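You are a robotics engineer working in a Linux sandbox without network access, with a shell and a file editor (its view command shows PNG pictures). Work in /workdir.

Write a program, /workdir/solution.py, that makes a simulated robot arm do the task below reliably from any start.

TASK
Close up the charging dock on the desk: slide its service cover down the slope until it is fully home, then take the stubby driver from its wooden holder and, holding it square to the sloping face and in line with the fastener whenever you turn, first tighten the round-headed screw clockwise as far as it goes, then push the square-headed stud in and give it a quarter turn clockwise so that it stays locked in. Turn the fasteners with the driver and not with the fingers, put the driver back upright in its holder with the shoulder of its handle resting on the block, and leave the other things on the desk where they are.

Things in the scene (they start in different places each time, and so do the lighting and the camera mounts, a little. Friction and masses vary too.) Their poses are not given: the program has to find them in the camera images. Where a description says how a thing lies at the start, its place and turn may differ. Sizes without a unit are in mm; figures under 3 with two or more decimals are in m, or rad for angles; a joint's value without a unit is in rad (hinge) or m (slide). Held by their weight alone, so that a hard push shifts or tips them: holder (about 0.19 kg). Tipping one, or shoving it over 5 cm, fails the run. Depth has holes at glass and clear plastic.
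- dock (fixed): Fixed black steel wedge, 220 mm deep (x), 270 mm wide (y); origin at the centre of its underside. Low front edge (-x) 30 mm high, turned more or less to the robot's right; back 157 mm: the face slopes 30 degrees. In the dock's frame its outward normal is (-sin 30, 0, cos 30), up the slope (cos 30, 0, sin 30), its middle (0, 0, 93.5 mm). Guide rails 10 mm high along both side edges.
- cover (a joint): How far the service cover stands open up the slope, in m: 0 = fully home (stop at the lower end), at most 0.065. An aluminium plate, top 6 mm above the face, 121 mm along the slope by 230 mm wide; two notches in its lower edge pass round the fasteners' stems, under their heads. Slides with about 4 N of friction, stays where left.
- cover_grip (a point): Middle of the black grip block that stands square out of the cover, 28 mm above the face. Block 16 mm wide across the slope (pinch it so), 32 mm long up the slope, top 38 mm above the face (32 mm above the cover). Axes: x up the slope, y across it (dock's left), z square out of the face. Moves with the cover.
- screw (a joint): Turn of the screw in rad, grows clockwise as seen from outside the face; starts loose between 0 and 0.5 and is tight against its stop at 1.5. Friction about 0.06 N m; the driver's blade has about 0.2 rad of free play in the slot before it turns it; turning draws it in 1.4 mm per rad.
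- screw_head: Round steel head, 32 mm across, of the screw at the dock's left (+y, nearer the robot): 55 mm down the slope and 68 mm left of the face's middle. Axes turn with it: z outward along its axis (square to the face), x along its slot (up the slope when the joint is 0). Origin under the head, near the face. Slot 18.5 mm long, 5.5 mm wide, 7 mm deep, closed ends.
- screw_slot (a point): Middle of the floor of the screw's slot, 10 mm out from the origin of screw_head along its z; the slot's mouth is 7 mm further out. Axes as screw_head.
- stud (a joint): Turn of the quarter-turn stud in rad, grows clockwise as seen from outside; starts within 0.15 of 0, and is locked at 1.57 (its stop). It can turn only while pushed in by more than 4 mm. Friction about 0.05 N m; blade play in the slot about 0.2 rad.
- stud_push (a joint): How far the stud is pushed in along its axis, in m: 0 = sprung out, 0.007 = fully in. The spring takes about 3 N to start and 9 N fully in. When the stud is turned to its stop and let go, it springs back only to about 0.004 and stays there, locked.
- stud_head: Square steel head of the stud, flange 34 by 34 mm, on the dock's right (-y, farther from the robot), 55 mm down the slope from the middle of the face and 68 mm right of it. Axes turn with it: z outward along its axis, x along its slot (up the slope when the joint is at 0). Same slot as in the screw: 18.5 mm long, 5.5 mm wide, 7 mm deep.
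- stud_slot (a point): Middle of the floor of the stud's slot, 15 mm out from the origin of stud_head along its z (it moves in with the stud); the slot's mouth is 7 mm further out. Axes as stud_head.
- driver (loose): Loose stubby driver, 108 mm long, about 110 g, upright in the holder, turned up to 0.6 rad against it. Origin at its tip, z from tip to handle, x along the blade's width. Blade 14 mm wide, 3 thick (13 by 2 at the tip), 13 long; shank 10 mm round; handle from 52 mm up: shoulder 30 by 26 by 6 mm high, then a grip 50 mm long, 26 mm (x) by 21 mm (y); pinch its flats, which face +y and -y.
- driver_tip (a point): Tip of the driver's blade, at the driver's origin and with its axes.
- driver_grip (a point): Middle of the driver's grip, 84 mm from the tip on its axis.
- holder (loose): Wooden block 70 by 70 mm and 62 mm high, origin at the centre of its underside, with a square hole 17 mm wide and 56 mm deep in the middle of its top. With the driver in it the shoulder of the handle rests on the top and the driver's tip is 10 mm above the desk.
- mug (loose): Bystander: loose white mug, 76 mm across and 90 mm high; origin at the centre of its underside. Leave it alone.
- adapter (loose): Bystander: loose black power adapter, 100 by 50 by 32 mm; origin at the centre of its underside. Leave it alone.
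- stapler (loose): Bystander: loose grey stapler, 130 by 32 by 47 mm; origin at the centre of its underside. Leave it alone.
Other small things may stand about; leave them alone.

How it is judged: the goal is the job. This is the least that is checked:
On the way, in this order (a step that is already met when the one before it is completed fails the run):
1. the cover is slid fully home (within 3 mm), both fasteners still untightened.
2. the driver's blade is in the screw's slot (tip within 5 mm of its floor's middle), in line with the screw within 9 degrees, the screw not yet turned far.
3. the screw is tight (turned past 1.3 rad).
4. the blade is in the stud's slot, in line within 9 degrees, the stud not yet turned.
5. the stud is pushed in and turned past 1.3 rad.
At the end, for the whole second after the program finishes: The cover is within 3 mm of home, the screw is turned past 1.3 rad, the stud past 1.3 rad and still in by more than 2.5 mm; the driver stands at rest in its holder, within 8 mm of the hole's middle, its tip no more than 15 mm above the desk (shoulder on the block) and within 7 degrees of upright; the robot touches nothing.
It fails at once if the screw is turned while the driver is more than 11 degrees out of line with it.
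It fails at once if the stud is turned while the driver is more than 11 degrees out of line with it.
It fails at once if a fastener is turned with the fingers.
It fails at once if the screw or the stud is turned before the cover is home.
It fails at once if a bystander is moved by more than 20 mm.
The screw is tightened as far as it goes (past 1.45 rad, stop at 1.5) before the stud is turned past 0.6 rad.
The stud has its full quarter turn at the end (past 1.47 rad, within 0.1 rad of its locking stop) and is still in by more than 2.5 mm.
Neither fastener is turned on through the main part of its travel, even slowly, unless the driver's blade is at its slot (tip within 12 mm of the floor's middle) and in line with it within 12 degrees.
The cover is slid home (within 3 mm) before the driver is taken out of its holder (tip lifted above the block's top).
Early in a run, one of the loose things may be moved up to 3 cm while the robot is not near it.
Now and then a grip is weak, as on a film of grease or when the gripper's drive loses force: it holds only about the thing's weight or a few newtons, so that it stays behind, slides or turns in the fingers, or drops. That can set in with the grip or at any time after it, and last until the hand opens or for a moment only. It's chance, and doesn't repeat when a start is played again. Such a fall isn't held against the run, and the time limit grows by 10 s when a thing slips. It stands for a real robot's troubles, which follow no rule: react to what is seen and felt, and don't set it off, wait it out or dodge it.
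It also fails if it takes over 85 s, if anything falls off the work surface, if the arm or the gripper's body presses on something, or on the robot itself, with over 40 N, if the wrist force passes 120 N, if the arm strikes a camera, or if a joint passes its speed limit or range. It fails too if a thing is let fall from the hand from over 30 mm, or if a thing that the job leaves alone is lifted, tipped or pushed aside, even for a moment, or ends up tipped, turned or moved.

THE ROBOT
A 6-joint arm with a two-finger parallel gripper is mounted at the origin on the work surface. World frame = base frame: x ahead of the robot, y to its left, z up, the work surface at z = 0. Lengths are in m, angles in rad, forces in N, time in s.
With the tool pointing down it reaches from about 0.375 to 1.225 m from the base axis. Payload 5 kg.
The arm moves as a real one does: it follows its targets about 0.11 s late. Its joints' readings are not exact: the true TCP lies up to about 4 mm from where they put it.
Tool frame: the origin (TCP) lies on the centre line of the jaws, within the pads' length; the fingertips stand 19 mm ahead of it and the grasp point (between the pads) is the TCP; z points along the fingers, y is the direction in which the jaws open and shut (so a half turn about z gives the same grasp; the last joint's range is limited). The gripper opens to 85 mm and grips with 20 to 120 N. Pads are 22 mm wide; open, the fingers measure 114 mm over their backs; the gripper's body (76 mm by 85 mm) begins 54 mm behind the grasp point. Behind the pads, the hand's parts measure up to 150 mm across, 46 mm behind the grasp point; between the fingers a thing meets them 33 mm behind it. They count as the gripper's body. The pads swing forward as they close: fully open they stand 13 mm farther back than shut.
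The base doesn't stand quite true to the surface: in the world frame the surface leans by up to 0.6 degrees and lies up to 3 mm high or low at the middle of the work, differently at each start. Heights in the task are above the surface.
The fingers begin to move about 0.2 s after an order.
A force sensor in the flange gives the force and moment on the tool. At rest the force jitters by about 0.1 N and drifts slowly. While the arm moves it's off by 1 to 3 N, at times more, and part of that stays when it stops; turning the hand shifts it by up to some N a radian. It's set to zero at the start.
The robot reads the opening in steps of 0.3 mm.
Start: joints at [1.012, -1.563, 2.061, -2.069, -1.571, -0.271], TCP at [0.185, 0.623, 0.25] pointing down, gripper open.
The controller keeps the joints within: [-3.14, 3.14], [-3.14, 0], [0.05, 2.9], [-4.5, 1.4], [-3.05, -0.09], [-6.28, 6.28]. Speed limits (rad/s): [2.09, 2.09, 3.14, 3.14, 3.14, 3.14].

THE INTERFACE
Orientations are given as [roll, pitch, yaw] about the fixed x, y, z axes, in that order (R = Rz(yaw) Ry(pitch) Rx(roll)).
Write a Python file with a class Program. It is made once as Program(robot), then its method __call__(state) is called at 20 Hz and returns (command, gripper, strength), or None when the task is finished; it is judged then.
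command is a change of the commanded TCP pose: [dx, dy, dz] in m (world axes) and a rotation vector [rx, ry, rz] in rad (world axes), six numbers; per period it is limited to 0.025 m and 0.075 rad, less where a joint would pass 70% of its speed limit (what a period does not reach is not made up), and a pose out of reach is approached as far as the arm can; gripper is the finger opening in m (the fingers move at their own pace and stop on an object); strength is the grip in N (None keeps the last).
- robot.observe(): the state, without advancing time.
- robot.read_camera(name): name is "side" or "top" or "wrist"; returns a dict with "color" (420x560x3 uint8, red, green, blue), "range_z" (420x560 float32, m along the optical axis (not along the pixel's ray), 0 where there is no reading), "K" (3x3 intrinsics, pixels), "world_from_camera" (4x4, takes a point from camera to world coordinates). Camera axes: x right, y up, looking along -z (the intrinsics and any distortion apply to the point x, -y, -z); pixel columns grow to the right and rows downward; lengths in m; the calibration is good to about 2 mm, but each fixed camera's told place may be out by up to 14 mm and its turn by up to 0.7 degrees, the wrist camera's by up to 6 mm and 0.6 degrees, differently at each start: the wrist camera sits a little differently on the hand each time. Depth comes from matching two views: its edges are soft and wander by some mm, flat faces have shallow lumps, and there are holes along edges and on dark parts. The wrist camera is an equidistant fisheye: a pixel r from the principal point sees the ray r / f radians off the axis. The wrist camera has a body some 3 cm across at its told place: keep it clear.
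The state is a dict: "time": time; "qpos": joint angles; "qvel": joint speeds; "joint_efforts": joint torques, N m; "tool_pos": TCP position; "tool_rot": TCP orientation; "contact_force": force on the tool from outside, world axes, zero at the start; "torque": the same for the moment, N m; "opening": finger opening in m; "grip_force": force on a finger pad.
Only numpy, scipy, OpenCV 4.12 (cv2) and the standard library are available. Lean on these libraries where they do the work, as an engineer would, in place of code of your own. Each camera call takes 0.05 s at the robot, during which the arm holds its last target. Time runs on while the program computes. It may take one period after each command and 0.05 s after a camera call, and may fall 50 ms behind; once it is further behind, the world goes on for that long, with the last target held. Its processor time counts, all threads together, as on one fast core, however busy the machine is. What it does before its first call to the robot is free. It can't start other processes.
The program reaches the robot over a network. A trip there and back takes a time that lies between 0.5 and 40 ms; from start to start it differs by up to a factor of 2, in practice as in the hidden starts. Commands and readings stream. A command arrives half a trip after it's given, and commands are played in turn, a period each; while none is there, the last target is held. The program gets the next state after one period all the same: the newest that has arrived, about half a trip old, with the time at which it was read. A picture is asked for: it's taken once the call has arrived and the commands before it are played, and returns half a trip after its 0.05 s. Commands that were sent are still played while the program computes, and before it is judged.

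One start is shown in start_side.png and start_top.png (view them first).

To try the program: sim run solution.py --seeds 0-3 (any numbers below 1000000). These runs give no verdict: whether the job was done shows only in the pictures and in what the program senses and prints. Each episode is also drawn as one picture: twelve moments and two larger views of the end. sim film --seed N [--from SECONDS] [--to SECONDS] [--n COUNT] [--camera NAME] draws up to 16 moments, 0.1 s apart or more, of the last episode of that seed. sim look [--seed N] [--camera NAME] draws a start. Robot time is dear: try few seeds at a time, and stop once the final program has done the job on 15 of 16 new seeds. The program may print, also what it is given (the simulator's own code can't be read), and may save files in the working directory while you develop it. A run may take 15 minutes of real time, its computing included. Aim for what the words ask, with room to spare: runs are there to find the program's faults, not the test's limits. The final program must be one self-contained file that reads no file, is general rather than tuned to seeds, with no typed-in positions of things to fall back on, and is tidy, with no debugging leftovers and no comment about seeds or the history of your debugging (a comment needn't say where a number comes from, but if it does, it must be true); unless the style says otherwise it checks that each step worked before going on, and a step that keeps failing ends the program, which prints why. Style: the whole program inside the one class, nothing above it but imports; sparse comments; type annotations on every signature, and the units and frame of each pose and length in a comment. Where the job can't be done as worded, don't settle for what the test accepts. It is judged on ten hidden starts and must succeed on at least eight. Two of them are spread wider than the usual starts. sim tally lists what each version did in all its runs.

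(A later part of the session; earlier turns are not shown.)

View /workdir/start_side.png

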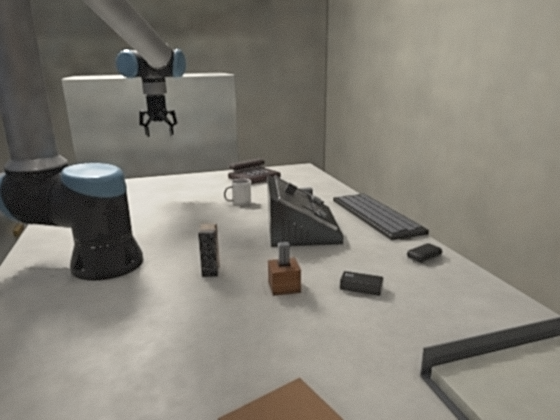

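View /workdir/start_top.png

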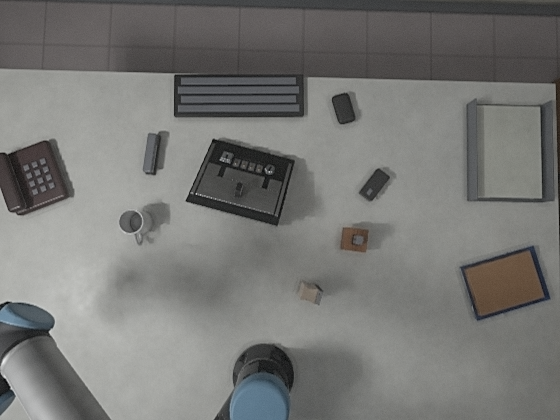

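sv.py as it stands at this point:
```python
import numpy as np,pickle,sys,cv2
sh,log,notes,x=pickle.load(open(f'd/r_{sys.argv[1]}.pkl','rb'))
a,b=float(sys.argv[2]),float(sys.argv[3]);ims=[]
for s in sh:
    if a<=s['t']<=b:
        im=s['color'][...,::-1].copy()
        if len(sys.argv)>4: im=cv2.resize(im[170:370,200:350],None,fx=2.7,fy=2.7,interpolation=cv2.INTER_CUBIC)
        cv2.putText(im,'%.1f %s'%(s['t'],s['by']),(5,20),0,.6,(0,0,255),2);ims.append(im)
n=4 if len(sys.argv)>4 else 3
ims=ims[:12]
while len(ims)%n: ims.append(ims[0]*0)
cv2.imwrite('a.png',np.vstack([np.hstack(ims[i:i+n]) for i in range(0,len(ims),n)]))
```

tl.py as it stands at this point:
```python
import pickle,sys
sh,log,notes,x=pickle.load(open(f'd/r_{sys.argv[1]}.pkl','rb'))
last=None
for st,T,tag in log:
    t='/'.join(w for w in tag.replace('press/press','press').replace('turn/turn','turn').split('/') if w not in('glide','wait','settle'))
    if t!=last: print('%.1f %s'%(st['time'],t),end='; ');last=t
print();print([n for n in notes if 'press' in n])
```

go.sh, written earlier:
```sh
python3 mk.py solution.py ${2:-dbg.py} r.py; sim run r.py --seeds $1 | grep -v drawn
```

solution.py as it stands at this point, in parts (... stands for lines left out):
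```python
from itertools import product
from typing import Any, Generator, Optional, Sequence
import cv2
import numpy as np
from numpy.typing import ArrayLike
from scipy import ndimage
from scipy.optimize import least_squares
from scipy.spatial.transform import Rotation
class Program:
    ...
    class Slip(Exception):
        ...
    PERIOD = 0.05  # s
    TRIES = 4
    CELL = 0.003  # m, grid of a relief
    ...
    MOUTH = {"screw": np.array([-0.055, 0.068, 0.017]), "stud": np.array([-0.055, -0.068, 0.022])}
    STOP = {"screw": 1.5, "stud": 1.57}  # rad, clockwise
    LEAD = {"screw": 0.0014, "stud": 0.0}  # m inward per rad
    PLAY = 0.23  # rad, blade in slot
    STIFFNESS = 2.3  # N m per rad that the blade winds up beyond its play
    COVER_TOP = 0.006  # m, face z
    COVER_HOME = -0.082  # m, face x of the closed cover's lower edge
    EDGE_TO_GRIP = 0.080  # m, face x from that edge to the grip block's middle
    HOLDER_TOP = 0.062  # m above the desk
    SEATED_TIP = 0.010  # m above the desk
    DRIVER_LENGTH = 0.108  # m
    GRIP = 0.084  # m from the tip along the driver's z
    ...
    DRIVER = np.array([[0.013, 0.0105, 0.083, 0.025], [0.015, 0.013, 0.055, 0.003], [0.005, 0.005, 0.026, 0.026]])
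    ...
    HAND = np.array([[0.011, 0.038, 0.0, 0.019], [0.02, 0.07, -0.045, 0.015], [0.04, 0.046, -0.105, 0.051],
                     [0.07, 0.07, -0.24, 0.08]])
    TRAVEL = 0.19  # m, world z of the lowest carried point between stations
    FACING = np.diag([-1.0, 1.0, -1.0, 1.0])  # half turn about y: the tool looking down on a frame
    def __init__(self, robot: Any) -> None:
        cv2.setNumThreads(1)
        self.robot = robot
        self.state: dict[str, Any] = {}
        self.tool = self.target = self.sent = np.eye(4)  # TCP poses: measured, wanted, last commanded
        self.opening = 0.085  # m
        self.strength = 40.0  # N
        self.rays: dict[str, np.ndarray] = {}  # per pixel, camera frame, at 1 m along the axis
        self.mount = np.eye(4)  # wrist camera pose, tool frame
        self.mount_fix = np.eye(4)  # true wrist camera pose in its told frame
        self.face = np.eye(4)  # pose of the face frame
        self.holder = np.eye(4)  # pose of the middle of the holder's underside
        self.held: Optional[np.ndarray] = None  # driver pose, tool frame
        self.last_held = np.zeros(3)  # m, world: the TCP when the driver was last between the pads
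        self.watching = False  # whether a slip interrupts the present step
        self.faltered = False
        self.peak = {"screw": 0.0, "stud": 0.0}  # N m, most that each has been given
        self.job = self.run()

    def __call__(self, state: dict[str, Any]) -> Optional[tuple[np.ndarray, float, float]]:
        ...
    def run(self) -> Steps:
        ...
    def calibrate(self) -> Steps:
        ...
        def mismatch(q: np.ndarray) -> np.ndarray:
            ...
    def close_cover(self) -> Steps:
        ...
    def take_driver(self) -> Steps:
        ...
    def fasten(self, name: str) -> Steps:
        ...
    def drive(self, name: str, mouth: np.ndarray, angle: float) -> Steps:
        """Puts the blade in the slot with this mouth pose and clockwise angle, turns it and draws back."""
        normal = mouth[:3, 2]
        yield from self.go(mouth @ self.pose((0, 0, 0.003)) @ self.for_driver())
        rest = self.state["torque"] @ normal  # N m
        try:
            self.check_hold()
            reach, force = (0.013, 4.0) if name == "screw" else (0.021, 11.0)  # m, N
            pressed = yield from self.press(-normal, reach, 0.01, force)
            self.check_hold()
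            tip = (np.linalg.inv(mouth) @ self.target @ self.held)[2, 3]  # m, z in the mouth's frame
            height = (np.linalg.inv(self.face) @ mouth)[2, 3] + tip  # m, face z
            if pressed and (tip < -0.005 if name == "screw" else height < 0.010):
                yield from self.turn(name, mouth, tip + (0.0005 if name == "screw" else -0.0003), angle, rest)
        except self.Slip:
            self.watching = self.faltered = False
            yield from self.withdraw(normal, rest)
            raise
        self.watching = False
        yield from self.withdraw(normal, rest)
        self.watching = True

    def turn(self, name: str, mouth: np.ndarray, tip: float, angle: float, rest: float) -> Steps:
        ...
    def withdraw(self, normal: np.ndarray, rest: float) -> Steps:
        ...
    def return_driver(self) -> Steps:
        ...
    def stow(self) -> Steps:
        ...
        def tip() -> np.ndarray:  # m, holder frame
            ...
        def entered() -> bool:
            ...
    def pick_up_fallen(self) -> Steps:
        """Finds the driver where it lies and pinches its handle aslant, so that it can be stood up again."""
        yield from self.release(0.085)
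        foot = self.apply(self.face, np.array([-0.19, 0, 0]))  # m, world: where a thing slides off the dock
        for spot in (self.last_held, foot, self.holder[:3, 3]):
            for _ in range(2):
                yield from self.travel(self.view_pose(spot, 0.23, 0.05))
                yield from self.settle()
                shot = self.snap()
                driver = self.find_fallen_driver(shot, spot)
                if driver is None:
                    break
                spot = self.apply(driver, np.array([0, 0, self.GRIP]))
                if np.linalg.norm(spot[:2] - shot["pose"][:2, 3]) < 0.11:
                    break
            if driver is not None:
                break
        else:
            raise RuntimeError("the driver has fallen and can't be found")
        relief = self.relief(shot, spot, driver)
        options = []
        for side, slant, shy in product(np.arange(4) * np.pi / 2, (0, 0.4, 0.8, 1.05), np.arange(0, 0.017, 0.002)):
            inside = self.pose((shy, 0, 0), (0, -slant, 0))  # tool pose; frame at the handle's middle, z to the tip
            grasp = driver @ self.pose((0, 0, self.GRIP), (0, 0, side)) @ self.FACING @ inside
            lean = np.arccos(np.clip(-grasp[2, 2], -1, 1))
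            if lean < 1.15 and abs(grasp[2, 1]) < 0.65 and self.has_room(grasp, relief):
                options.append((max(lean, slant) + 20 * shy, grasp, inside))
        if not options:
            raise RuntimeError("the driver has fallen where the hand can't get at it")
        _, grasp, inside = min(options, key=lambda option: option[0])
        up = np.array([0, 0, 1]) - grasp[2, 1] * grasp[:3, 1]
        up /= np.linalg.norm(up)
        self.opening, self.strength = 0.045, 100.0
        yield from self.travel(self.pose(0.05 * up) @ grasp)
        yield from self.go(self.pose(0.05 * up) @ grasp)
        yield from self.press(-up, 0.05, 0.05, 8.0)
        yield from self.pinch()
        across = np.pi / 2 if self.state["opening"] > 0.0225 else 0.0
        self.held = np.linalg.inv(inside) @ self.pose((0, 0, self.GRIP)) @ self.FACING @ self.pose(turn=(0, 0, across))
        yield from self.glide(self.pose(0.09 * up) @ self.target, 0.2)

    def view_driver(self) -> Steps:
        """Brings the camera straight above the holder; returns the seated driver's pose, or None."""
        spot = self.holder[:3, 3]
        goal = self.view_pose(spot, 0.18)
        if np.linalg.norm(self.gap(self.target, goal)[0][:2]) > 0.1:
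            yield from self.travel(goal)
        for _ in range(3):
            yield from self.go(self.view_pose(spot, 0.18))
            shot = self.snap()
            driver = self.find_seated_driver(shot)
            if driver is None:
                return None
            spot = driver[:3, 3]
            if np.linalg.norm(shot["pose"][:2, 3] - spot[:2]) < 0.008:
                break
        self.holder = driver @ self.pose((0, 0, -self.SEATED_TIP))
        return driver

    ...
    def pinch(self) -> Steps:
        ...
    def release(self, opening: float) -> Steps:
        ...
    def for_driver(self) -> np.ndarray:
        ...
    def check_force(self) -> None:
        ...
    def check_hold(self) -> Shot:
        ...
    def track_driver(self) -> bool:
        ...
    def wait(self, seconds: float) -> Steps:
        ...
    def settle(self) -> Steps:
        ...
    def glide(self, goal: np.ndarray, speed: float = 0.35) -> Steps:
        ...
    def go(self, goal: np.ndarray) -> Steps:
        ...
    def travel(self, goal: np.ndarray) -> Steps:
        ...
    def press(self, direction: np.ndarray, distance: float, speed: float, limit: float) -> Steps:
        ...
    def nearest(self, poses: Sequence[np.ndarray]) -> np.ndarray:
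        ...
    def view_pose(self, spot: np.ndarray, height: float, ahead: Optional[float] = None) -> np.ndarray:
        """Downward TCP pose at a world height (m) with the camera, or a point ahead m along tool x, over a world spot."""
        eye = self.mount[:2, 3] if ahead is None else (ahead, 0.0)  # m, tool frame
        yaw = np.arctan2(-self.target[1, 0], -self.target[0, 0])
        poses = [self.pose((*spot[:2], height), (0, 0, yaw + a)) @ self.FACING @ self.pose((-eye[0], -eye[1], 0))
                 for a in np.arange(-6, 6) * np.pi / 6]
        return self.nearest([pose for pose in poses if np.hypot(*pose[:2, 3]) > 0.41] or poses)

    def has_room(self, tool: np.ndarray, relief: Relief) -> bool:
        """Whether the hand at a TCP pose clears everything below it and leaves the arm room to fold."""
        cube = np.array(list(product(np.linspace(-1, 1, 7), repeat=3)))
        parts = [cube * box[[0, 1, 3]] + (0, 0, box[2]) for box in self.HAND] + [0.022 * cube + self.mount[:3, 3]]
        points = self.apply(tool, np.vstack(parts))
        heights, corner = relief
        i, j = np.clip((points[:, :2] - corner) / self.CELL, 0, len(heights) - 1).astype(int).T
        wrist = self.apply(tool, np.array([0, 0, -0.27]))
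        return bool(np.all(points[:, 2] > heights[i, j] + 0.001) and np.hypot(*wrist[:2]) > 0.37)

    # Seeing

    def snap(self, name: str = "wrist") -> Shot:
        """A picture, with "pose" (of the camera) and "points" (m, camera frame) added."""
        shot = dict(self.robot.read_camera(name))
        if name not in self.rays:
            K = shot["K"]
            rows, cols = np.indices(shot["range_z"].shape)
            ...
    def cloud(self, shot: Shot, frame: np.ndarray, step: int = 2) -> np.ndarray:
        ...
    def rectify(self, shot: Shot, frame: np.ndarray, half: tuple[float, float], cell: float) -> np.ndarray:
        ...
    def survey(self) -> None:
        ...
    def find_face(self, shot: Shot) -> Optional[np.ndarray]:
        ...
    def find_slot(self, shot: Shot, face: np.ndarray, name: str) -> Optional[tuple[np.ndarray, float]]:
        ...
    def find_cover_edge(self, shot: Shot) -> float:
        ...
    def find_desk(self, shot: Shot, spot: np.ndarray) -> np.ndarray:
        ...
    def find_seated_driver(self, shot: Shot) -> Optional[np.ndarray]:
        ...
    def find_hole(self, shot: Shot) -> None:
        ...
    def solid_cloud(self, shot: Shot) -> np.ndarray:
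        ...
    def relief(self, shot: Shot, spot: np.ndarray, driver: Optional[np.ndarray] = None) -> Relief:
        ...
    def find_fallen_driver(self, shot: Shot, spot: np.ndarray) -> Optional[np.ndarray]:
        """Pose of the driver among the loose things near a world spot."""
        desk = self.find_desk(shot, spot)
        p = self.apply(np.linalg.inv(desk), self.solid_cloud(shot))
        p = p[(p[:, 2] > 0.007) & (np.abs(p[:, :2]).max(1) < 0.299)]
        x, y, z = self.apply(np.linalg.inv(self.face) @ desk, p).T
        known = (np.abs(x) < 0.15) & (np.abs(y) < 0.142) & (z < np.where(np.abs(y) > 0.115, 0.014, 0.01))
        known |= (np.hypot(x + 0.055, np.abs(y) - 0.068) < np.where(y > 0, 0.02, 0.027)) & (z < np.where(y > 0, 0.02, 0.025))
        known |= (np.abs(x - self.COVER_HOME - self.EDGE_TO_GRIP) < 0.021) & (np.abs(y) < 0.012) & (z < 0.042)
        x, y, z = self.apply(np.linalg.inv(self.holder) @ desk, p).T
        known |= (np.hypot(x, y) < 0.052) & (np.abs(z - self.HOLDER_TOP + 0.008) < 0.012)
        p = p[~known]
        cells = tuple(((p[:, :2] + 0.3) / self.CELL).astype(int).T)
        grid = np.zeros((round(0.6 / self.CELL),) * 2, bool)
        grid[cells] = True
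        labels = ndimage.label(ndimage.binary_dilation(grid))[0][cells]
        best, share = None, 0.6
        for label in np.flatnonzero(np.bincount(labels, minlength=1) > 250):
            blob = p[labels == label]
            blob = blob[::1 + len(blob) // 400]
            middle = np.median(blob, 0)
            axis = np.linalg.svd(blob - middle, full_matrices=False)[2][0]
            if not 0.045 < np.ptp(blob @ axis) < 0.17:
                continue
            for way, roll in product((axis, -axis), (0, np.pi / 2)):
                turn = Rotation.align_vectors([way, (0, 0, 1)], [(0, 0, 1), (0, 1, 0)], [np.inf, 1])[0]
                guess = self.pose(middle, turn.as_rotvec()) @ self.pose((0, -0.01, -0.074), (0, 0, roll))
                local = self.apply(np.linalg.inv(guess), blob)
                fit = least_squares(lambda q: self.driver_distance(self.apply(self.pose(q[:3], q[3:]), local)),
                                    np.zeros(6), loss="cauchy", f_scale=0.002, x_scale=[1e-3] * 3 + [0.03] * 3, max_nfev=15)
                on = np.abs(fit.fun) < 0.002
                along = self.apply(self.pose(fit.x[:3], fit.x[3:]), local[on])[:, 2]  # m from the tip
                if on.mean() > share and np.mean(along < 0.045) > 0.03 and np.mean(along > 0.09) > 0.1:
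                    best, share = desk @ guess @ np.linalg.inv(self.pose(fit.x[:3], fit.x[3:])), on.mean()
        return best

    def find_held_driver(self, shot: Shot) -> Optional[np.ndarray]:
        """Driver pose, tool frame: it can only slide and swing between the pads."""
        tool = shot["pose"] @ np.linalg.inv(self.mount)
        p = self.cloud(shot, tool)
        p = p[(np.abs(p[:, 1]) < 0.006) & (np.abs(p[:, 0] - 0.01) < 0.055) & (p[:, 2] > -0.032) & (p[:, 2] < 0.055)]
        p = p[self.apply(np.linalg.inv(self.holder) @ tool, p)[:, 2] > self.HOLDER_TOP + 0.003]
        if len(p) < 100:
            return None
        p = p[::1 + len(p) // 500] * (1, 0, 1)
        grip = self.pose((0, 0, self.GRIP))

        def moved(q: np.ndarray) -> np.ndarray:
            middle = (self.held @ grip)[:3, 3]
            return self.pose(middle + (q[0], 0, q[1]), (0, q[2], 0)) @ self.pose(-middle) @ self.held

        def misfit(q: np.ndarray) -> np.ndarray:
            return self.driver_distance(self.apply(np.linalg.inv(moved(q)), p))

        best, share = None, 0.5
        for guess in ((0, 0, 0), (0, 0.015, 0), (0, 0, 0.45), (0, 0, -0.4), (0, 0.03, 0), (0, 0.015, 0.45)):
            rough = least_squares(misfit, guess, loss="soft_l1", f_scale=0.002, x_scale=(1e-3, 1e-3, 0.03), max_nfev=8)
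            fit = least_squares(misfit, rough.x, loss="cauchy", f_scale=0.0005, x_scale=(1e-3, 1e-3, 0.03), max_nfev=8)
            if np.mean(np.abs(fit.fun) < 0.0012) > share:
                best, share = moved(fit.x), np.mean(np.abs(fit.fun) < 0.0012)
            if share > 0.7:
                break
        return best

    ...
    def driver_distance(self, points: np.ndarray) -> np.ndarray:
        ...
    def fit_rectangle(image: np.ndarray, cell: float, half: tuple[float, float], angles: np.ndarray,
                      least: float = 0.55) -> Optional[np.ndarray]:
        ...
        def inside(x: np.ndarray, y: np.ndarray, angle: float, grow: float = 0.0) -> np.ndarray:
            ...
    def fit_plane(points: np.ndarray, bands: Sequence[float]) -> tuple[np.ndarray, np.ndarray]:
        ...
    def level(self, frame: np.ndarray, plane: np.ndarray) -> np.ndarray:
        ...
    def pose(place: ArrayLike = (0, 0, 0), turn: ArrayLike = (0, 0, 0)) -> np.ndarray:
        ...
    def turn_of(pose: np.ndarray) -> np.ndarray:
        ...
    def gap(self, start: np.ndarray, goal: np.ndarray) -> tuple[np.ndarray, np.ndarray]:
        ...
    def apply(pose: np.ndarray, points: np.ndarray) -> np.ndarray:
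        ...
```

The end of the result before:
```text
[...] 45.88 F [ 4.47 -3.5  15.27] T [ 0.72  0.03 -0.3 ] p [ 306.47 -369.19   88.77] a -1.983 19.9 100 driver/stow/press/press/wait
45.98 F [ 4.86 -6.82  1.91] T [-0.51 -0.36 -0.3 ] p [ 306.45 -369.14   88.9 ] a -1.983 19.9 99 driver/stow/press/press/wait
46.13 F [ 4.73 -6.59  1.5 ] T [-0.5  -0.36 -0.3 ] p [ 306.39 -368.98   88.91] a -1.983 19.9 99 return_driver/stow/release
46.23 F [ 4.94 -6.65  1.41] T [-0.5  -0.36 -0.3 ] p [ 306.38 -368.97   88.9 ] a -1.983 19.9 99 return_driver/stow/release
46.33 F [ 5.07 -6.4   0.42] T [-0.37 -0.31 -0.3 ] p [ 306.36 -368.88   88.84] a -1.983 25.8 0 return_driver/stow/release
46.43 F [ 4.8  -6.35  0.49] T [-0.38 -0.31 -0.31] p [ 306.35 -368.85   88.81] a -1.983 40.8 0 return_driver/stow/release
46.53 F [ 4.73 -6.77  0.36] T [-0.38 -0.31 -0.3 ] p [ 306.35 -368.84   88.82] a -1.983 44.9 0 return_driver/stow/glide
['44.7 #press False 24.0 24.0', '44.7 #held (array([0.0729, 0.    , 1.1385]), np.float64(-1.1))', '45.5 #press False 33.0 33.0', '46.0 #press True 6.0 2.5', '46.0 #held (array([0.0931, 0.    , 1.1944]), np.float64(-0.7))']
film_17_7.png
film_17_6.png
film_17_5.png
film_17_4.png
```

```bash
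cd /workdir; sed -i 's/tip + (0.0005 if name/tip + (0.001 if name/' solution.py; cat > mkdrop.py <<'E'
import sys
s=open('dbg.py').read()+'''
P0=Program
class Program(P0):
    PLAN=%s
    n=0;left=None
    def __call__(s,st):
        o=super().__call__(st)
        if o is None: return o
        tag,at,ticks,force=s.PLAN.get(s.key,s.PLAN.get('*'))
        if s.left is None and tag in s.where():
            s.n+=1
            if s.n>=at: s.left=ticks;s.say('DROP',s.tool[:3,3])
        if s.left:
            s.left-=1;return o[0],force,o[2]
        return o
'''%sys.argv[1]
open('dbg2.py','w').write(s)
E
python3 mkdrop.py "{'592_68':('fasten/travel',14,6,.035),'588_103':('fasten/go',8,6,.035),'567_36':('drive/turn',30,40,.035),'575_112':('fasten/travel',2,6,.035)}"; bash go.sh 4-7 dbg2.py
```

```text
seed 4: ran (53.3 s, 0.93 s of it while the program computed)
  peaks (forces smoothed over 0.04 s; joint_speed as a share of its limit): {'wrist_N': 20.88, 'joint_speed': 0.41}
  printed:
    Slip at 17.7 s: the grip has given way
    Done at 51.8 s
    key 592_68 | 4.9 edge -34.1 | 9.5 edge -82.5 | 12.9 seated [11.8 -6.5  7.4] | 13.3 seated [12.8 -6.9  7.4] | 17.3 DROP [ 0.5885 -0.3506  0.2645] | 18.9 seated [ 0.6 -1.6 10.1] | 19.3 seated [-0.  -0.1  9.9] | 25.5 screw 0.244 h16.9 | 31.0 T1.15 | 34.5 screw 1.489 h15.6 | 35.5 stud 0.136 h21.9 | 41.4 T0.16 | 43.3 stud 1.554 h18.2 | 51.8 seated [ 0.3  0.9 10.9]
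seed 5: ran (34.39 s, 0.75 s of it while the program computed)
  peaks (forces smoothed over 0.04 s; joint_speed as a share of its limit): {'wrist_N': 24.59, 'joint_speed': 0.47}
  printed:
    Slip at 16.8 s: the grip has given way
    Slip at 27.2 s: the grip has given way
    Stopped at 32.9 s: the driver has fallen and can't be found
    key 588_103 | 4.8 edge -25.0 | 9.6 edge -82.5 | 13.7 seated [ 2.2 -7.5  3.8] | 20.2 seated [1.5 0.2 9.2] | 20.5 seated [0.  0.  9.9] | 26.9 DROP [0.6388 0.0197 0.2487] | 29.2 fallen None | 30.4 fallen None | 32.9 fallen None
seed 6: ran (77.98 s, 1.35 s of it while the program computed)
  peaks (forces smoothed over 0.04 s; joint_speed as a share of its limit): {'wrist_N': 22.06, 'joint_speed': 0.55}
  printed:
    Slip at 24.4 s: the grip has given way
    Done at 76.5 s
    key 567_36 | 4.9 edge -33.2 | 9.6 edge -82.4 | 13.0 seated [-0.4  1.4 16.5] | 19.4 screw 0.050 h17.1 | 23.1 DROP [ 0.6423 -0.0412  0.1557] | 27.0 fallen (array([ 0.705, -0.039,  0.021]), array([-0.23, -0.97, -0.03]), array([-0.97,  0.23,  0.06])) | 43.7 seated [-0.7  1.3  9.6] | 44.1 seated [-0.1 -0.  10.1] | 50.2 screw 0.774 h16.2 | 55.4 T1.14 | 58.9 screw 1.488 h15.4 | 60.0 stud 0.110 h21.6 | 65.7 T0.29 | 67.6 stud 1.563 h17.9 | 76.5 seated [ 1.   0.5 10. ]
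seed 7: ran (53.53 s, 1.1 s of it while the program computed)
  peaks (forces smoothed over 0.04 s; joint_speed as a share of its limit): {'wrist_N': 21.2, 'joint_speed': 0.41}
  printed:
    Slip at 17.1 s: the grip has given way
    Done at 52.0 s
    key 575_112 | 4.8 edge -33.7 | 9.4 edge -82.2 | 13.3 seated [ 0.9 -1.9  8.7] | 16.7 DROP [ 0.3908 -0.4539  0.1636] | 18.2 seated [ 0.7 -1.3 10.3] | 18.5 seated [ 0.1 -0.1  9.9] | 25.2 screw 0.229 h16.7 | 30.8 T1.19 | 34.3 screw 1.492 h15.1 | 35.4 stud 0.124 h21.8 | 41.2 T0.21 | 43.1 stud 1.574 h18.2 | 52.0 seated [-0.3  0.6  9.5]
4 run
```

```bash
cd /workdir; python3 sv.py 588_103 27 40; python3 tl.py 567_36; sim film --seed 6 --from 23 --to 44 --n 12
```

View /workdir/a.png

```text
0.0 calibrate/go; 4.9 close_cover/go; 6.1 close_cover/press; 6.9 close_cover/pinch; 7.5 close_cover/press; 9.6 close_cover/release; 10.0 close_cover; 10.4 take_driver/view_driver/travel; 12.4 take_driver/view_driver/go; 13.0 take_driver/go; 14.1 take_driver/press; 15.0 take_driver/pinch; 15.6 take_driver; 16.5 fasten/travel; 18.6 fasten/go; 19.4 fasten/drive/go; 20.1 fasten/drive/press; 21.4 fasten/drive/turn; 23.3 fasten/drive/withdraw; 24.4 return_driver/stow; 24.5 return_driver/pick_up_fallen/release; 25.7 return_driver/pick_up_fallen/travel; 26.8 return_driver/pick_up_fallen; 27.0 return_driver/pick_up_fallen/travel; 29.9 return_driver/pick_up_fallen/go; 30.9 return_driver/pick_up_fallen/press; 32.1 return_driver/pick_up_fallen/pinch; 32.7 return_driver/pick_up_fallen; 33.5 return_driver/stow; 33.6 return_driver/stow/travel; 36.0 return_driver/stow; 36.1 return_driver/stow/travel; 37.5 return_driver/stow/go; 38.9 return_driver/stow/press; 41.4 return_driver/stow/release; 41.9 return_driver/stow; 42.5 return_driver/view_driver/go; 43.7 take_driver/view_driver/go; 44.1 take_driver/go; 45.0 take_driver/press; 45.9 take_driver/pinch; 46.4 take_driver; 47.3 fasten/travel; 49.4 fasten/go; 50.2 fasten/drive/go; 51.5 fasten/drive/press; 52.7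 fasten/drive/turn; 55.4 fasten/drive/withdraw; 57.0 fasten/go; 60.0 fasten/drive/go; 60.8 fasten/drive/press; 62.9 fasten/drive/turn; 65.7 fasten/drive/withdraw; 66.9 fasten/go; 67.6 return_driver/stow; 67.8 return_driver/stow/travel; 70.3 return_driver/stow; 70.5 return_driver/stow/go; 72.4 return_driver/stow/press; 74.6 return_driver/stow/release; 75.1 return_driver/stow; 75.7 return_driver/view_driver/go; 76.5 ; 
['6.9 #press False 35.0 35.0', '8.7 #press False 45.8 45.8', '9.6 #press True 7.0 2.9', '15.0 #press False 50.0 50.0', '21.4 #press True 13.0 10.0', '32.1 #press False 50.0 50.0', '39.8 #press False 24.0 24.0', '40.5 #press False 32.9 32.9', '41.4 #press False 6.0 6.0', '45.9 #press False 50.0 50.0', '52.7 #press True 13.0 8.5', '62.9 #press True 21.0 16.7', '73.2 #press False 24.0 24.0', '74.0 #press False 32.9 32.9', '74.6 #press True 6.0 3.0']
picture: /workdir/pics/part_2_6.png
```

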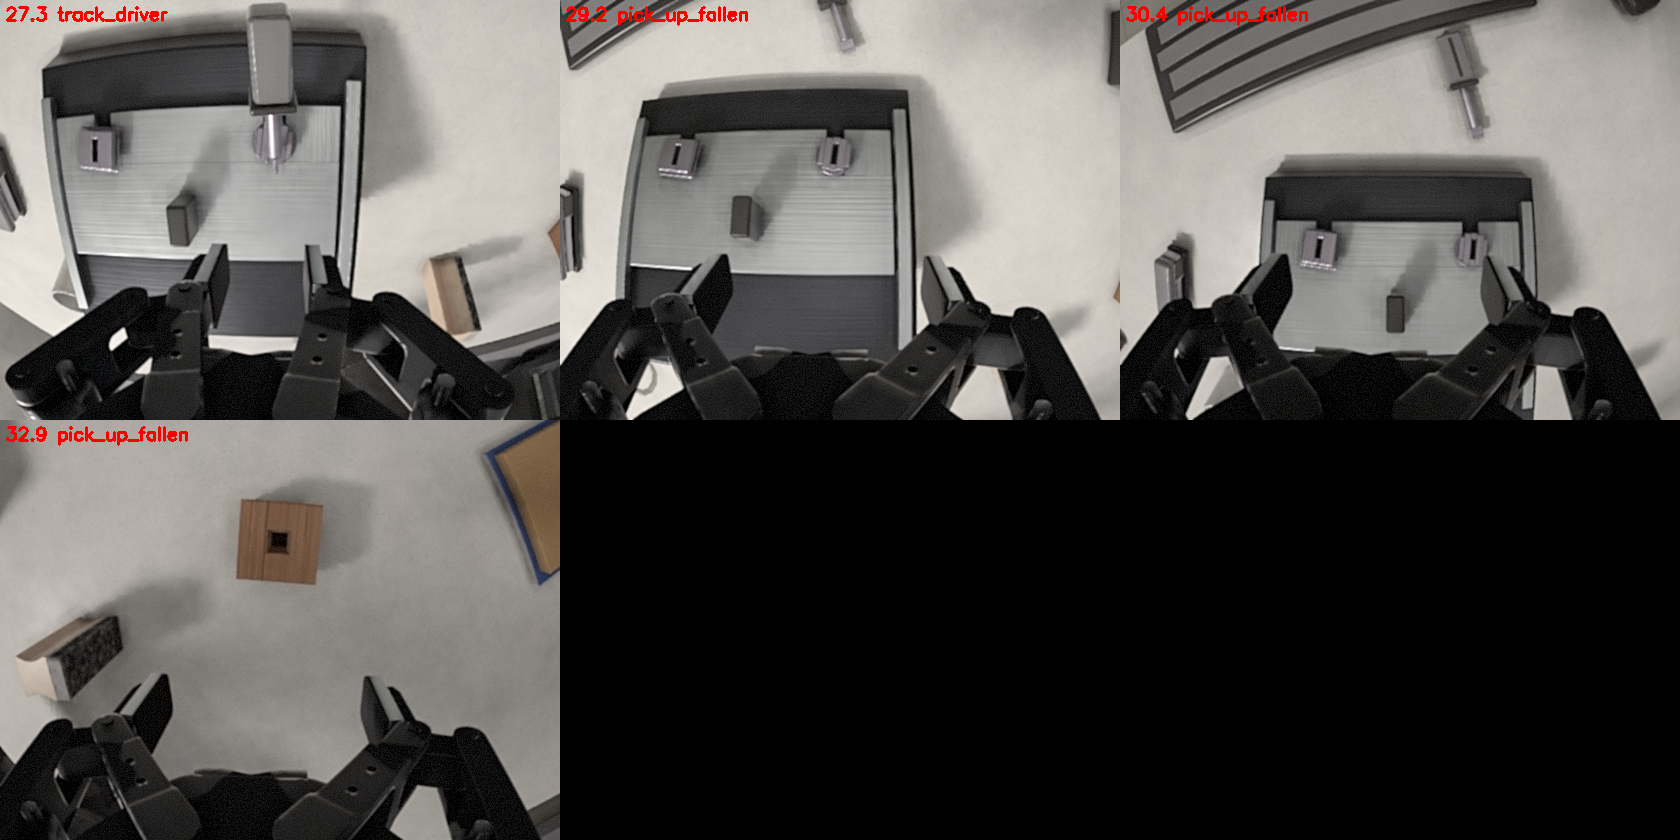

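```bash
cd /workdir; cat > ed.py <<'E'
import re
s=open('solution.py').read()
def rep(a,b):
    global s
    assert s.count(a)==1,(s.count(a),a)
    s=s.replace(a,b)
def fn(name,new):
    global s
    m=re.search(r'    def %s\(.*?(?=\n    (?:def |# [A-Z][\w ]*\n\n|@static))'%name,s,re.S)
    s=s[:m.start()]+new.lstrip('\n')+s[m.end():]
def between(a,b,new):
    global s
    i=s.index(a);j=s.index(b,i);s=s[:i]+new+s[j:]
def save(): open('solution.py','w').write(s)
E
python3 - <<'E'
from ed import *
between('        cells = tuple(((p[:, :2] + 0.3)','    def find_held_driver(','''        grid = np.zeros((round(0.6 / self.CELL),) * 2, np.float32)
        grid[tuple(((p[:, :2] + 0.3) / self.CELL).astype(int).T)] = 1
        grid = ndimage.grey_closing(grid, 2)

        def outline(x: np.ndarray, y: np.ndarray, yaw: float, scale: float) -> tuple[np.ndarray, ...]:
            along, across = (x * np.cos(yaw) + y * np.sin(yaw)) / scale, np.abs(y * np.cos(yaw) - x * np.sin(yaw))
            handle, shank = np.abs(along) < 0.026, np.abs(along + 0.05) < 0.018
            return (handle & (across < 0.011), shank & (across < 0.004),
                    handle & (np.abs(across - 0.022) < 0.004), shank & (np.abs(across - 0.014) < 0.004))

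        # Seen from above it is a wide part and a thin part in line, with free space beside both.
        x, y = np.mgrid[-25:26, -25:26] * self.CELL
        matches = []
        for yaw, scale in product(np.arange(40) * np.pi / 20, (1.0, 0.7)):
            kernel = sum(sign * part / part.sum() for sign, part in zip((1, 1, -1, -1), outline(x, y, yaw, scale)))
            _, score, _, (j, i) = cv2.minMaxLoc(cv2.filter2D(grid, -1, kernel))
            matches.append((score, yaw, scale, (i + 0.5) * self.CELL - 0.3, (j + 0.5) * self.CELL - 0.3))
        best, share = None, 0.65
        for score, yaw, scale, x, y in sorted(matches, reverse=True)[:4]:
            near = p[np.hypot(p[:, 0] - x, p[:, 1] - y) < 0.075]
            handle, shank = (near[part] for part in outline(near[:, 0] - x, near[:, 1] - y, yaw, scale)[:2])
            if score < 1.1 or min(len(handle), len(shank)) < 30:
                continue
            middle = np.array([x, y, np.median(handle[:, 2]) - 0.011])
            axis = (0.05 * scale * np.cos(yaw), 0.05 * scale * np.sin(yaw), middle[2] + 0.004 - np.median(shank[:, 2]))
            turn = Rotation.align_vectors([axis, (0, 0, 1)], [(0, 0, 1), (0, 1, 0)], [np.inf, 1])[0].as_rotvec()
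            for roll in (0, np.pi / 2):
                guess = self.pose(middle, turn) @ self.pose((0, 0, -0.08), (0, 0, roll))
                local = self.apply(np.linalg.inv(guess), near)
                local = local[self.driver_distance(local) < 0.007]
                local = local[::1 + len(local) // 400]
                fit = least_squares(lambda q: self.driver_distance(self.apply(self.pose(q[:3], q[3:]), local)),
                                    np.zeros(6), loss="cauchy", f_scale=0.0015, x_scale=[1e-3] * 3 + [0.03] * 3, max_nfev=12)
                if np.mean(np.abs(fit.fun) < 0.0015) > share:
                    best = desk @ guess @ np.linalg.inv(self.pose(fit.x[:3], fit.x[3:]))
                    share = np.mean(np.abs(fit.fun) < 0.0015)
        return best

''')
fn('has_room','''
    def has_room(self, tool: np.ndarray, relief: Relief) -> bool:
        """Whether hand and wrist at a TCP pose clear everything below them and leave the arm room to fold."""
        cube = np.array(list(product(np.linspace(-1, 1, 7), repeat=3)))
        parts = [cube * box[[0, 1, 3]] + (0, 0, box[2]) for box in self.HAND] + [0.022 * cube + self.mount[:3, 3]]
        wrist = self.apply(tool, np.array([0, 0, -0.27]))  # m, world
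        outward = np.cross(tool[:3, 2], (-wrist[1], wrist[0], 0))
        forearm_end = wrist - 0.12 * outward / np.linalg.norm(outward)
        points = np.vstack([self.apply(tool, np.vstack(parts)), forearm_end + 0.07 * cube])
        heights, corner = relief
        i, j = np.clip((points[:, :2] - corner) / self.CELL, 0, len(heights) - 1).astype(int).T
        return bool(np.all(points[:, 2] > heights[i, j] + 0.001) and np.hypot(*wrist[:2]) > 0.37)
''')
rep("(0, 0.4, 0.8, 1.05)","(0, 0.4, 0.8, 1.05, 1.25)")
rep('''    def has_room(''','''    def has_room(''')
between('        relief = self.relief(shot, spot, driver)','        up = np.array([0, 0, 1])','''        grasp, inside = self.plan_pick(driver, self.relief(shot, spot, driver))
''')
rep('''    def view_driver(''','''    def plan_pick(self, driver: np.ndarray, relief: Relief) -> tuple[np.ndarray, np.ndarray]:
        """TCP pose for pinching a fallen driver: in the world, and in a frame at its grip with z towards its tip."""
        options = []
        for side, slant, shy in product(np.arange(4) * np.pi / 2, (0, 0.4, 0.8, 1.05, 1.25), np.arange(0, 0.017, 0.002)):
            inside = self.pose((shy, 0, 0), (0, -slant, 0))
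            grasp = driver @ self.pose((0, 0, self.GRIP), (0, 0, side)) @ self.FACING @ inside
            lean = np.arccos(np.clip(-grasp[2, 2], -1, 1))
            if lean < 1.15 and abs(grasp[2, 1]) < 0.65:
                options.append((max(lean, slant) + 20 * shy, grasp, inside))
        for _, grasp, inside in sorted(options, key=lambda option: option[0]):
            if self.has_room(grasp, relief):
                return grasp, inside
        raise RuntimeError("the driver has fallen where the hand can't get at it")

    def view_driver(''')
save()
E
cat > t4.py <<'E'
import pickle,numpy as np,time,sys
from solution import Program
np.set_printoptions(precision=3,suppress=True,linewidth=150)
class Rb:
    def read_camera(s,n): return dict(s.c,range_z=(s.c['range_z']/2e4).astype('f4'))
for key in sys.argv[1:]:
  sh,log,notes,x=pickle.load(open(f'd/r_{key}.pkl','rb'))
  r=Rb();P=Program(r);P.mount_fix=x['fix'];P.face=x['face'];P.mount=x['mount']
  for c in sh:
    if c['by'] in('pick_up_fallen','stow'):
        r.c=c;P.holder=c['holder'];s=P.snap();spot=s['pose'][:3,3];t=time.process_time()
        d=P.find_fallen_driver(s,spot);print(key,c['t'],c['by'],None if d is None else d[:3,1:].T.ravel(),time.process_time()-t)
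        if d is not None:
            spot=P.apply(d,np.array([0,0,.084]))
            try: g,i=P.plan_pick(d,P.relief(s,spot,d));print('  ',g[:3,3],g[:3,2],i[:3,3],np.arccos(i[2,2]),time.process_time()-t)
            except RuntimeError as e: print(e)
E
OPENBLAS_NUM_THREADS=1 python3 t4.py 588_103 567_36 592_68 575_112
```

View /workdir/pics/part_2_6.png

```text
588_103 29.2333 pick_up_fallen None 1.191317111
588_103 30.375 pick_up_fallen [ 0.048 -0.037  0.998  0.999  0.012 -0.047  0.697 -0.009  0.011] 1.104387958
   [ 0.782 -0.009  0.019] [-0.73   0.018 -0.683] [0.012 0.    0.   ] 0.7999999999999998 1.1747230309999999
588_103 32.875 pick_up_fallen [-0.02  -0.067  0.998  0.984  0.176  0.032  0.154 -0.683  0.013] 0.8351937819999997
   [ 0.237 -0.669  0.031] [-0.671 -0.075 -0.738] [0.016 0.    0.   ] 0.7999999999999998 0.8783955109999999
567_36 27.0333 pick_up_fallen [-0.971  0.233  0.058 -0.235 -0.972 -0.032  0.705 -0.041  0.022] 0.7731511039999996
   [ 0.685 -0.123  0.031] [ 0.129  0.709 -0.694] [0.012 0.    0.   ] 0.7999999999999998 0.8347831930000003
567_36 36.15 stow None 0.7801583519999999
567_36 70.4833 stow None 0.8114300969999997
592_68 46.1 stow None 0.7723810200000001
575_112 46.4333 stow None 0.797984144
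```

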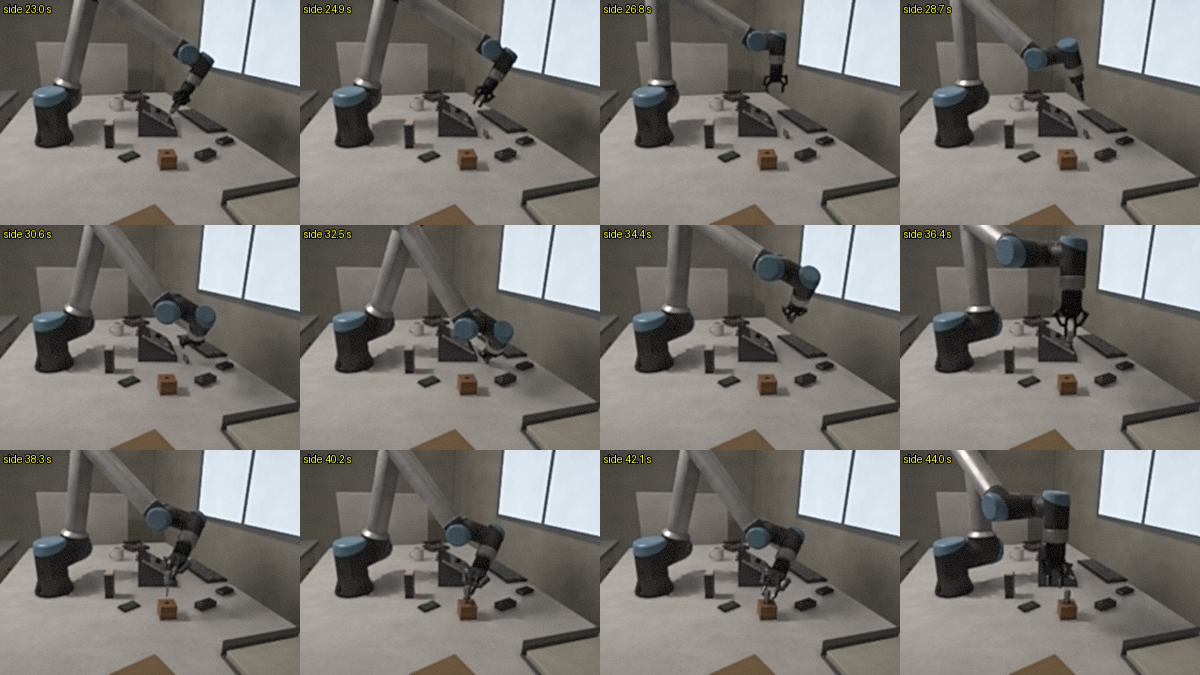

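```bash
cd /workdir; python3 - <<'E'
from ed import *
rep("p = p[(p[:, 2] > 0.007) & (np.abs(p[:, :2]).max(1) < 0.299)]","p = p[np.abs(p[:, :2]).max(1) < 0.299]")
rep("        known = (np.abs(x) < 0.15) & (np.abs(y) < 0.142)","        known = p[:, 2] < 0.007\n        known |= (np.abs(x) < 0.15) & (np.abs(y) < 0.142)")
between("        p = p[~known]\n","\n        def outline","""        cells = ((p[:, :2] + 0.3) / self.CELL).astype(int)
        grid = np.zeros((round(0.6 / self.CELL),) * 2, np.float32)  # 1 something loose, -1 nothing, 0 unseen
        grid[tuple(cells[known].T)] = -1
        grid[tuple(cells[~known].T)] = 1
        p = p[~known]
""")
rep("cv2.filter2D(grid, -1, kernel))","cv2.filter2D(grid, -1, kernel, borderType=cv2.BORDER_CONSTANT))")
rep("if score < 1.1 or","if score < 2.5 or")
rep("""        for spot in (self.last_held, foot, self.holder[:3, 3]):
            for _ in range(2):
                yield from self.travel(self.view_pose(spot, 0.23, 0.05))
""","""        spots = [self.last_held, foot, self.holder[:3, 3]]
        if np.linalg.norm(self.last_held[:2] - foot[:2]) < 0.18:
            spots[:2] = foot, self.last_held
        for spot in spots:
            for _ in range(2):
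                yield from self.travel(self.view_pose(spot, 0.25, 0.03))
""")
rep("        yield from self.release(0.085)\n","        self.opening = 0.085\n")
save()
E
sed 's/^        best, share = None, 0.65/        best, share = None, 0.65; print(np.round(sorted(matches)[-1],2))/' solution.py > sol2.py; sed 's/from solution/from sol2/' t4.py > t5.py;OPENBLAS_NUM_THREADS=1 python3 t5.py 588_103 567_36 592_68 575_112
```

```text
[ 3.18  0.    0.7   0.09 -0.01]
588_103 29.2333 pick_up_fallen [-0.202 -0.362  0.91  -0.95  -0.154 -0.272  0.78  -0.003  0.02 ] 1.187222719
the driver has fallen where the hand can't get at it
[ 3.85  0.    0.7   0.01 -0.05]
588_103 30.375 pick_up_fallen [ 0.048 -0.037  0.998  0.999  0.012 -0.047  0.697 -0.009  0.011] 1.138762889
   [ 0.782 -0.009  0.019] [-0.73   0.018 -0.683] [0.012 0.    0.   ] 0.7999999999999998 1.239489573
[ 2.52  0.16  0.7  -0.11 -0.28]
588_103 32.875 pick_up_fallen [ 0.006 -0.094  0.996  0.966  0.258  0.019  0.151 -0.691  0.014] 1.0418257370000004
the driver has fallen where the hand can't get at it
[ 3.84  4.56  0.7   0.04 -0.03]
567_36 27.0333 pick_up_fallen [-0.971  0.233  0.058 -0.235 -0.972 -0.032  0.705 -0.041  0.022] 1.2015496309999998
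   [ 0.685 -0.123  0.031] [ 0.129  0.709 -0.694] [0.012 0.    0.   ] 0.7999999999999998 1.2822194420000006
[ 2.04  3.46  0.7  -0.17  0.06]
567_36 36.15 stow None 0.9779784759999997
[ 2.26  4.24  0.7  -0.19  0.25]
567_36 70.4833 stow None 1.025156924
[2.91 3.14 0.7  0.07 0.1 ]
592_68 46.1 stow [ 0.089 -0.013  0.996  0.99   0.114 -0.087  0.63  -0.269  0.041] 0.8850192370000007
   [ 0.714 -0.26   0.033] [-0.753 -0.07  -0.654] [0. 0. 0.] 0.7999999999999998 0.9267855620000001
[2.26 2.36 0.7  0.23 0.17]
575_112 46.4333 stow None 0.6888213949999997
```

```bash
cd /workdir; python3 - <<'E'
from ed import *
between("        def outline(","    def find_held_driver(",'''        def outline(x: np.ndarray, y: np.ndarray, yaw: float) -> tuple[np.ndarray, ...]:
            along, across = x * np.cos(yaw) + y * np.sin(yaw), np.abs(y * np.cos(yaw) - x * np.sin(yaw))
            handle, shank = np.abs(along) < 0.023, np.abs(along + 0.044) < 0.014
            return (handle & (across < 0.011), shank & (across < 0.004),
                    handle & (np.abs(across - 0.022) < 0.004), shank & (np.abs(across - 0.014) < 0.004))

        # From above it is a wide part and a thin part in line, with free space beside both.
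        x, y = np.mgrid[-21:22, -21:22] * self.CELL
        matches = []
        for yaw in np.arange(40) * np.pi / 20:
            kernel = sum(sign * part / part.sum() for sign, part in zip((1, 1, -1, -1), outline(x, y, yaw)))
            _, score, _, (j, i) = cv2.minMaxLoc(cv2.filter2D(grid, -1, kernel, borderType=cv2.BORDER_CONSTANT))
            matches.append((score, yaw, (i + 0.5) * self.CELL - 0.3, (j + 0.5) * self.CELL - 0.3))
        best, share = None, 0.7
        for score, yaw, x, y in sorted(matches, reverse=True)[:2]:
            near = p[np.hypot(p[:, 0] - x, p[:, 1] - y) < 0.09]
            handle, shank = (near[part] for part in outline(near[:, 0] - x, near[:, 1] - y, yaw)[:2])
            if score < 3.1 or min(len(handle), len(shank)) < 30:
                continue
            middle = np.array([x, y, np.median(handle[:, 2]) - 0.011])
            axis = (0.044 * np.cos(yaw), 0.044 * np.sin(yaw), middle[2] + 0.004 - np.median(shank[:, 2]))
            turn = Rotation.align_vectors([axis, (0, 0, 1)], [(0, 0, 1), (0, 1, 0)], [np.inf, 1])[0].as_rotvec()
            for roll in (0, np.pi / 2):
                guess = self.pose(middle, turn) @ self.pose((0, 0, -0.08), (0, 0, roll))
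                local = self.apply(np.linalg.inv(guess), near)
                local = local[self.driver_distance(local) < 0.008]
                local = local[::1 + len(local) // 400]
                fit = least_squares(lambda q: self.driver_distance(self.apply(self.pose(q[:3], q[3:]), local)),
                                    np.zeros(6), loss="cauchy", f_scale=0.0015, x_scale=[1e-3] * 3 + [0.03] * 3, max_nfev=12)
                fix, on = self.pose(fit.x[:3], fit.x[3:]), np.abs(fit.fun) < 0.0015
                along = self.apply(fix, local)[:, 2]  # m from the tip
                if on.mean() > share and np.mean(on & (along < 0.035)) > 0.025 and np.mean(on & (along > 0.095)) > 0.08:
                    best, share = desk @ guess @ np.linalg.inv(fix), on.mean()
        return best

''')
save()
E
sed 's/^        best, share = None, 0.7$/        best, share = None, 0.7; print(np.round(sorted(matches)[-1],2))/; s/^                along = self.apply(fix.*/&\n                print("   ",on.mean(),np.mean(on \& (along < 0.035)),np.mean(on \& (along > 0.095)))/' solution.py > sol2.py; OPENBLAS_NUM_THREADS=1 python3 t5.py 588_103 567_36 592_68 575_112
```

```text
[ 2.83  0.    0.1  -0.01]
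588_103 29.2333 pick_up_fallen None 0.380552745
[ 3.77  0.    0.02 -0.05]
    0.8685714285714285 0.1 0.14857142857142858
    0.8485714285714285 0.09142857142857143 0.14
    0.8739255014326648 0.07449856733524356 0.16045845272206305
    0.8510028653295129 0.07736389684813753 0.16332378223495703
588_103 30.375 pick_up_fallen [ 0.048  0.008  0.999  0.996  0.075 -0.048  0.697 -0.012  0.011] 0.52767841
   [ 0.781 -0.006  0.019] [-0.728 -0.058 -0.683] [0.012 0.    0.   ] 0.7999999999999998 0.5914427600000001
[ 2.39  0.16 -0.09 -0.27]
588_103 32.875 pick_up_fallen None 0.37150485999999994
[ 3.79  4.56  0.04 -0.05]
    0.8282548476454293 0.09695290858725762 0.14127423822714683
    0.8642659279778393 0.11080332409972299 0.11357340720221606
    0.7700831024930748 0.09418282548476455 0.1329639889196676
    0.8337950138504155 0.10249307479224377 0.14127423822714683
567_36 27.0333 pick_up_fallen [-0.971  0.233  0.058 -0.235 -0.972 -0.031  0.705 -0.041  0.021] 0.4322018449999998
   [ 0.685 -0.123  0.031] [ 0.128  0.708 -0.694] [0.012 0.    0.   ] 0.7999999999999998 0.4857857819999998
[2.06 0.16 0.19 0.02]
567_36 36.15 stow None 0.34578813499999983
[ 2.06  3.46 -0.13  0.11]
567_36 70.4833 stow None 0.35226545899999984
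[2.78 0.16 0.12 0.11]
592_68 46.1 stow None 0.35601153900000027
[2.18 2.36 0.24 0.17]
575_112 46.4333 stow None 0.35457666600000026
```

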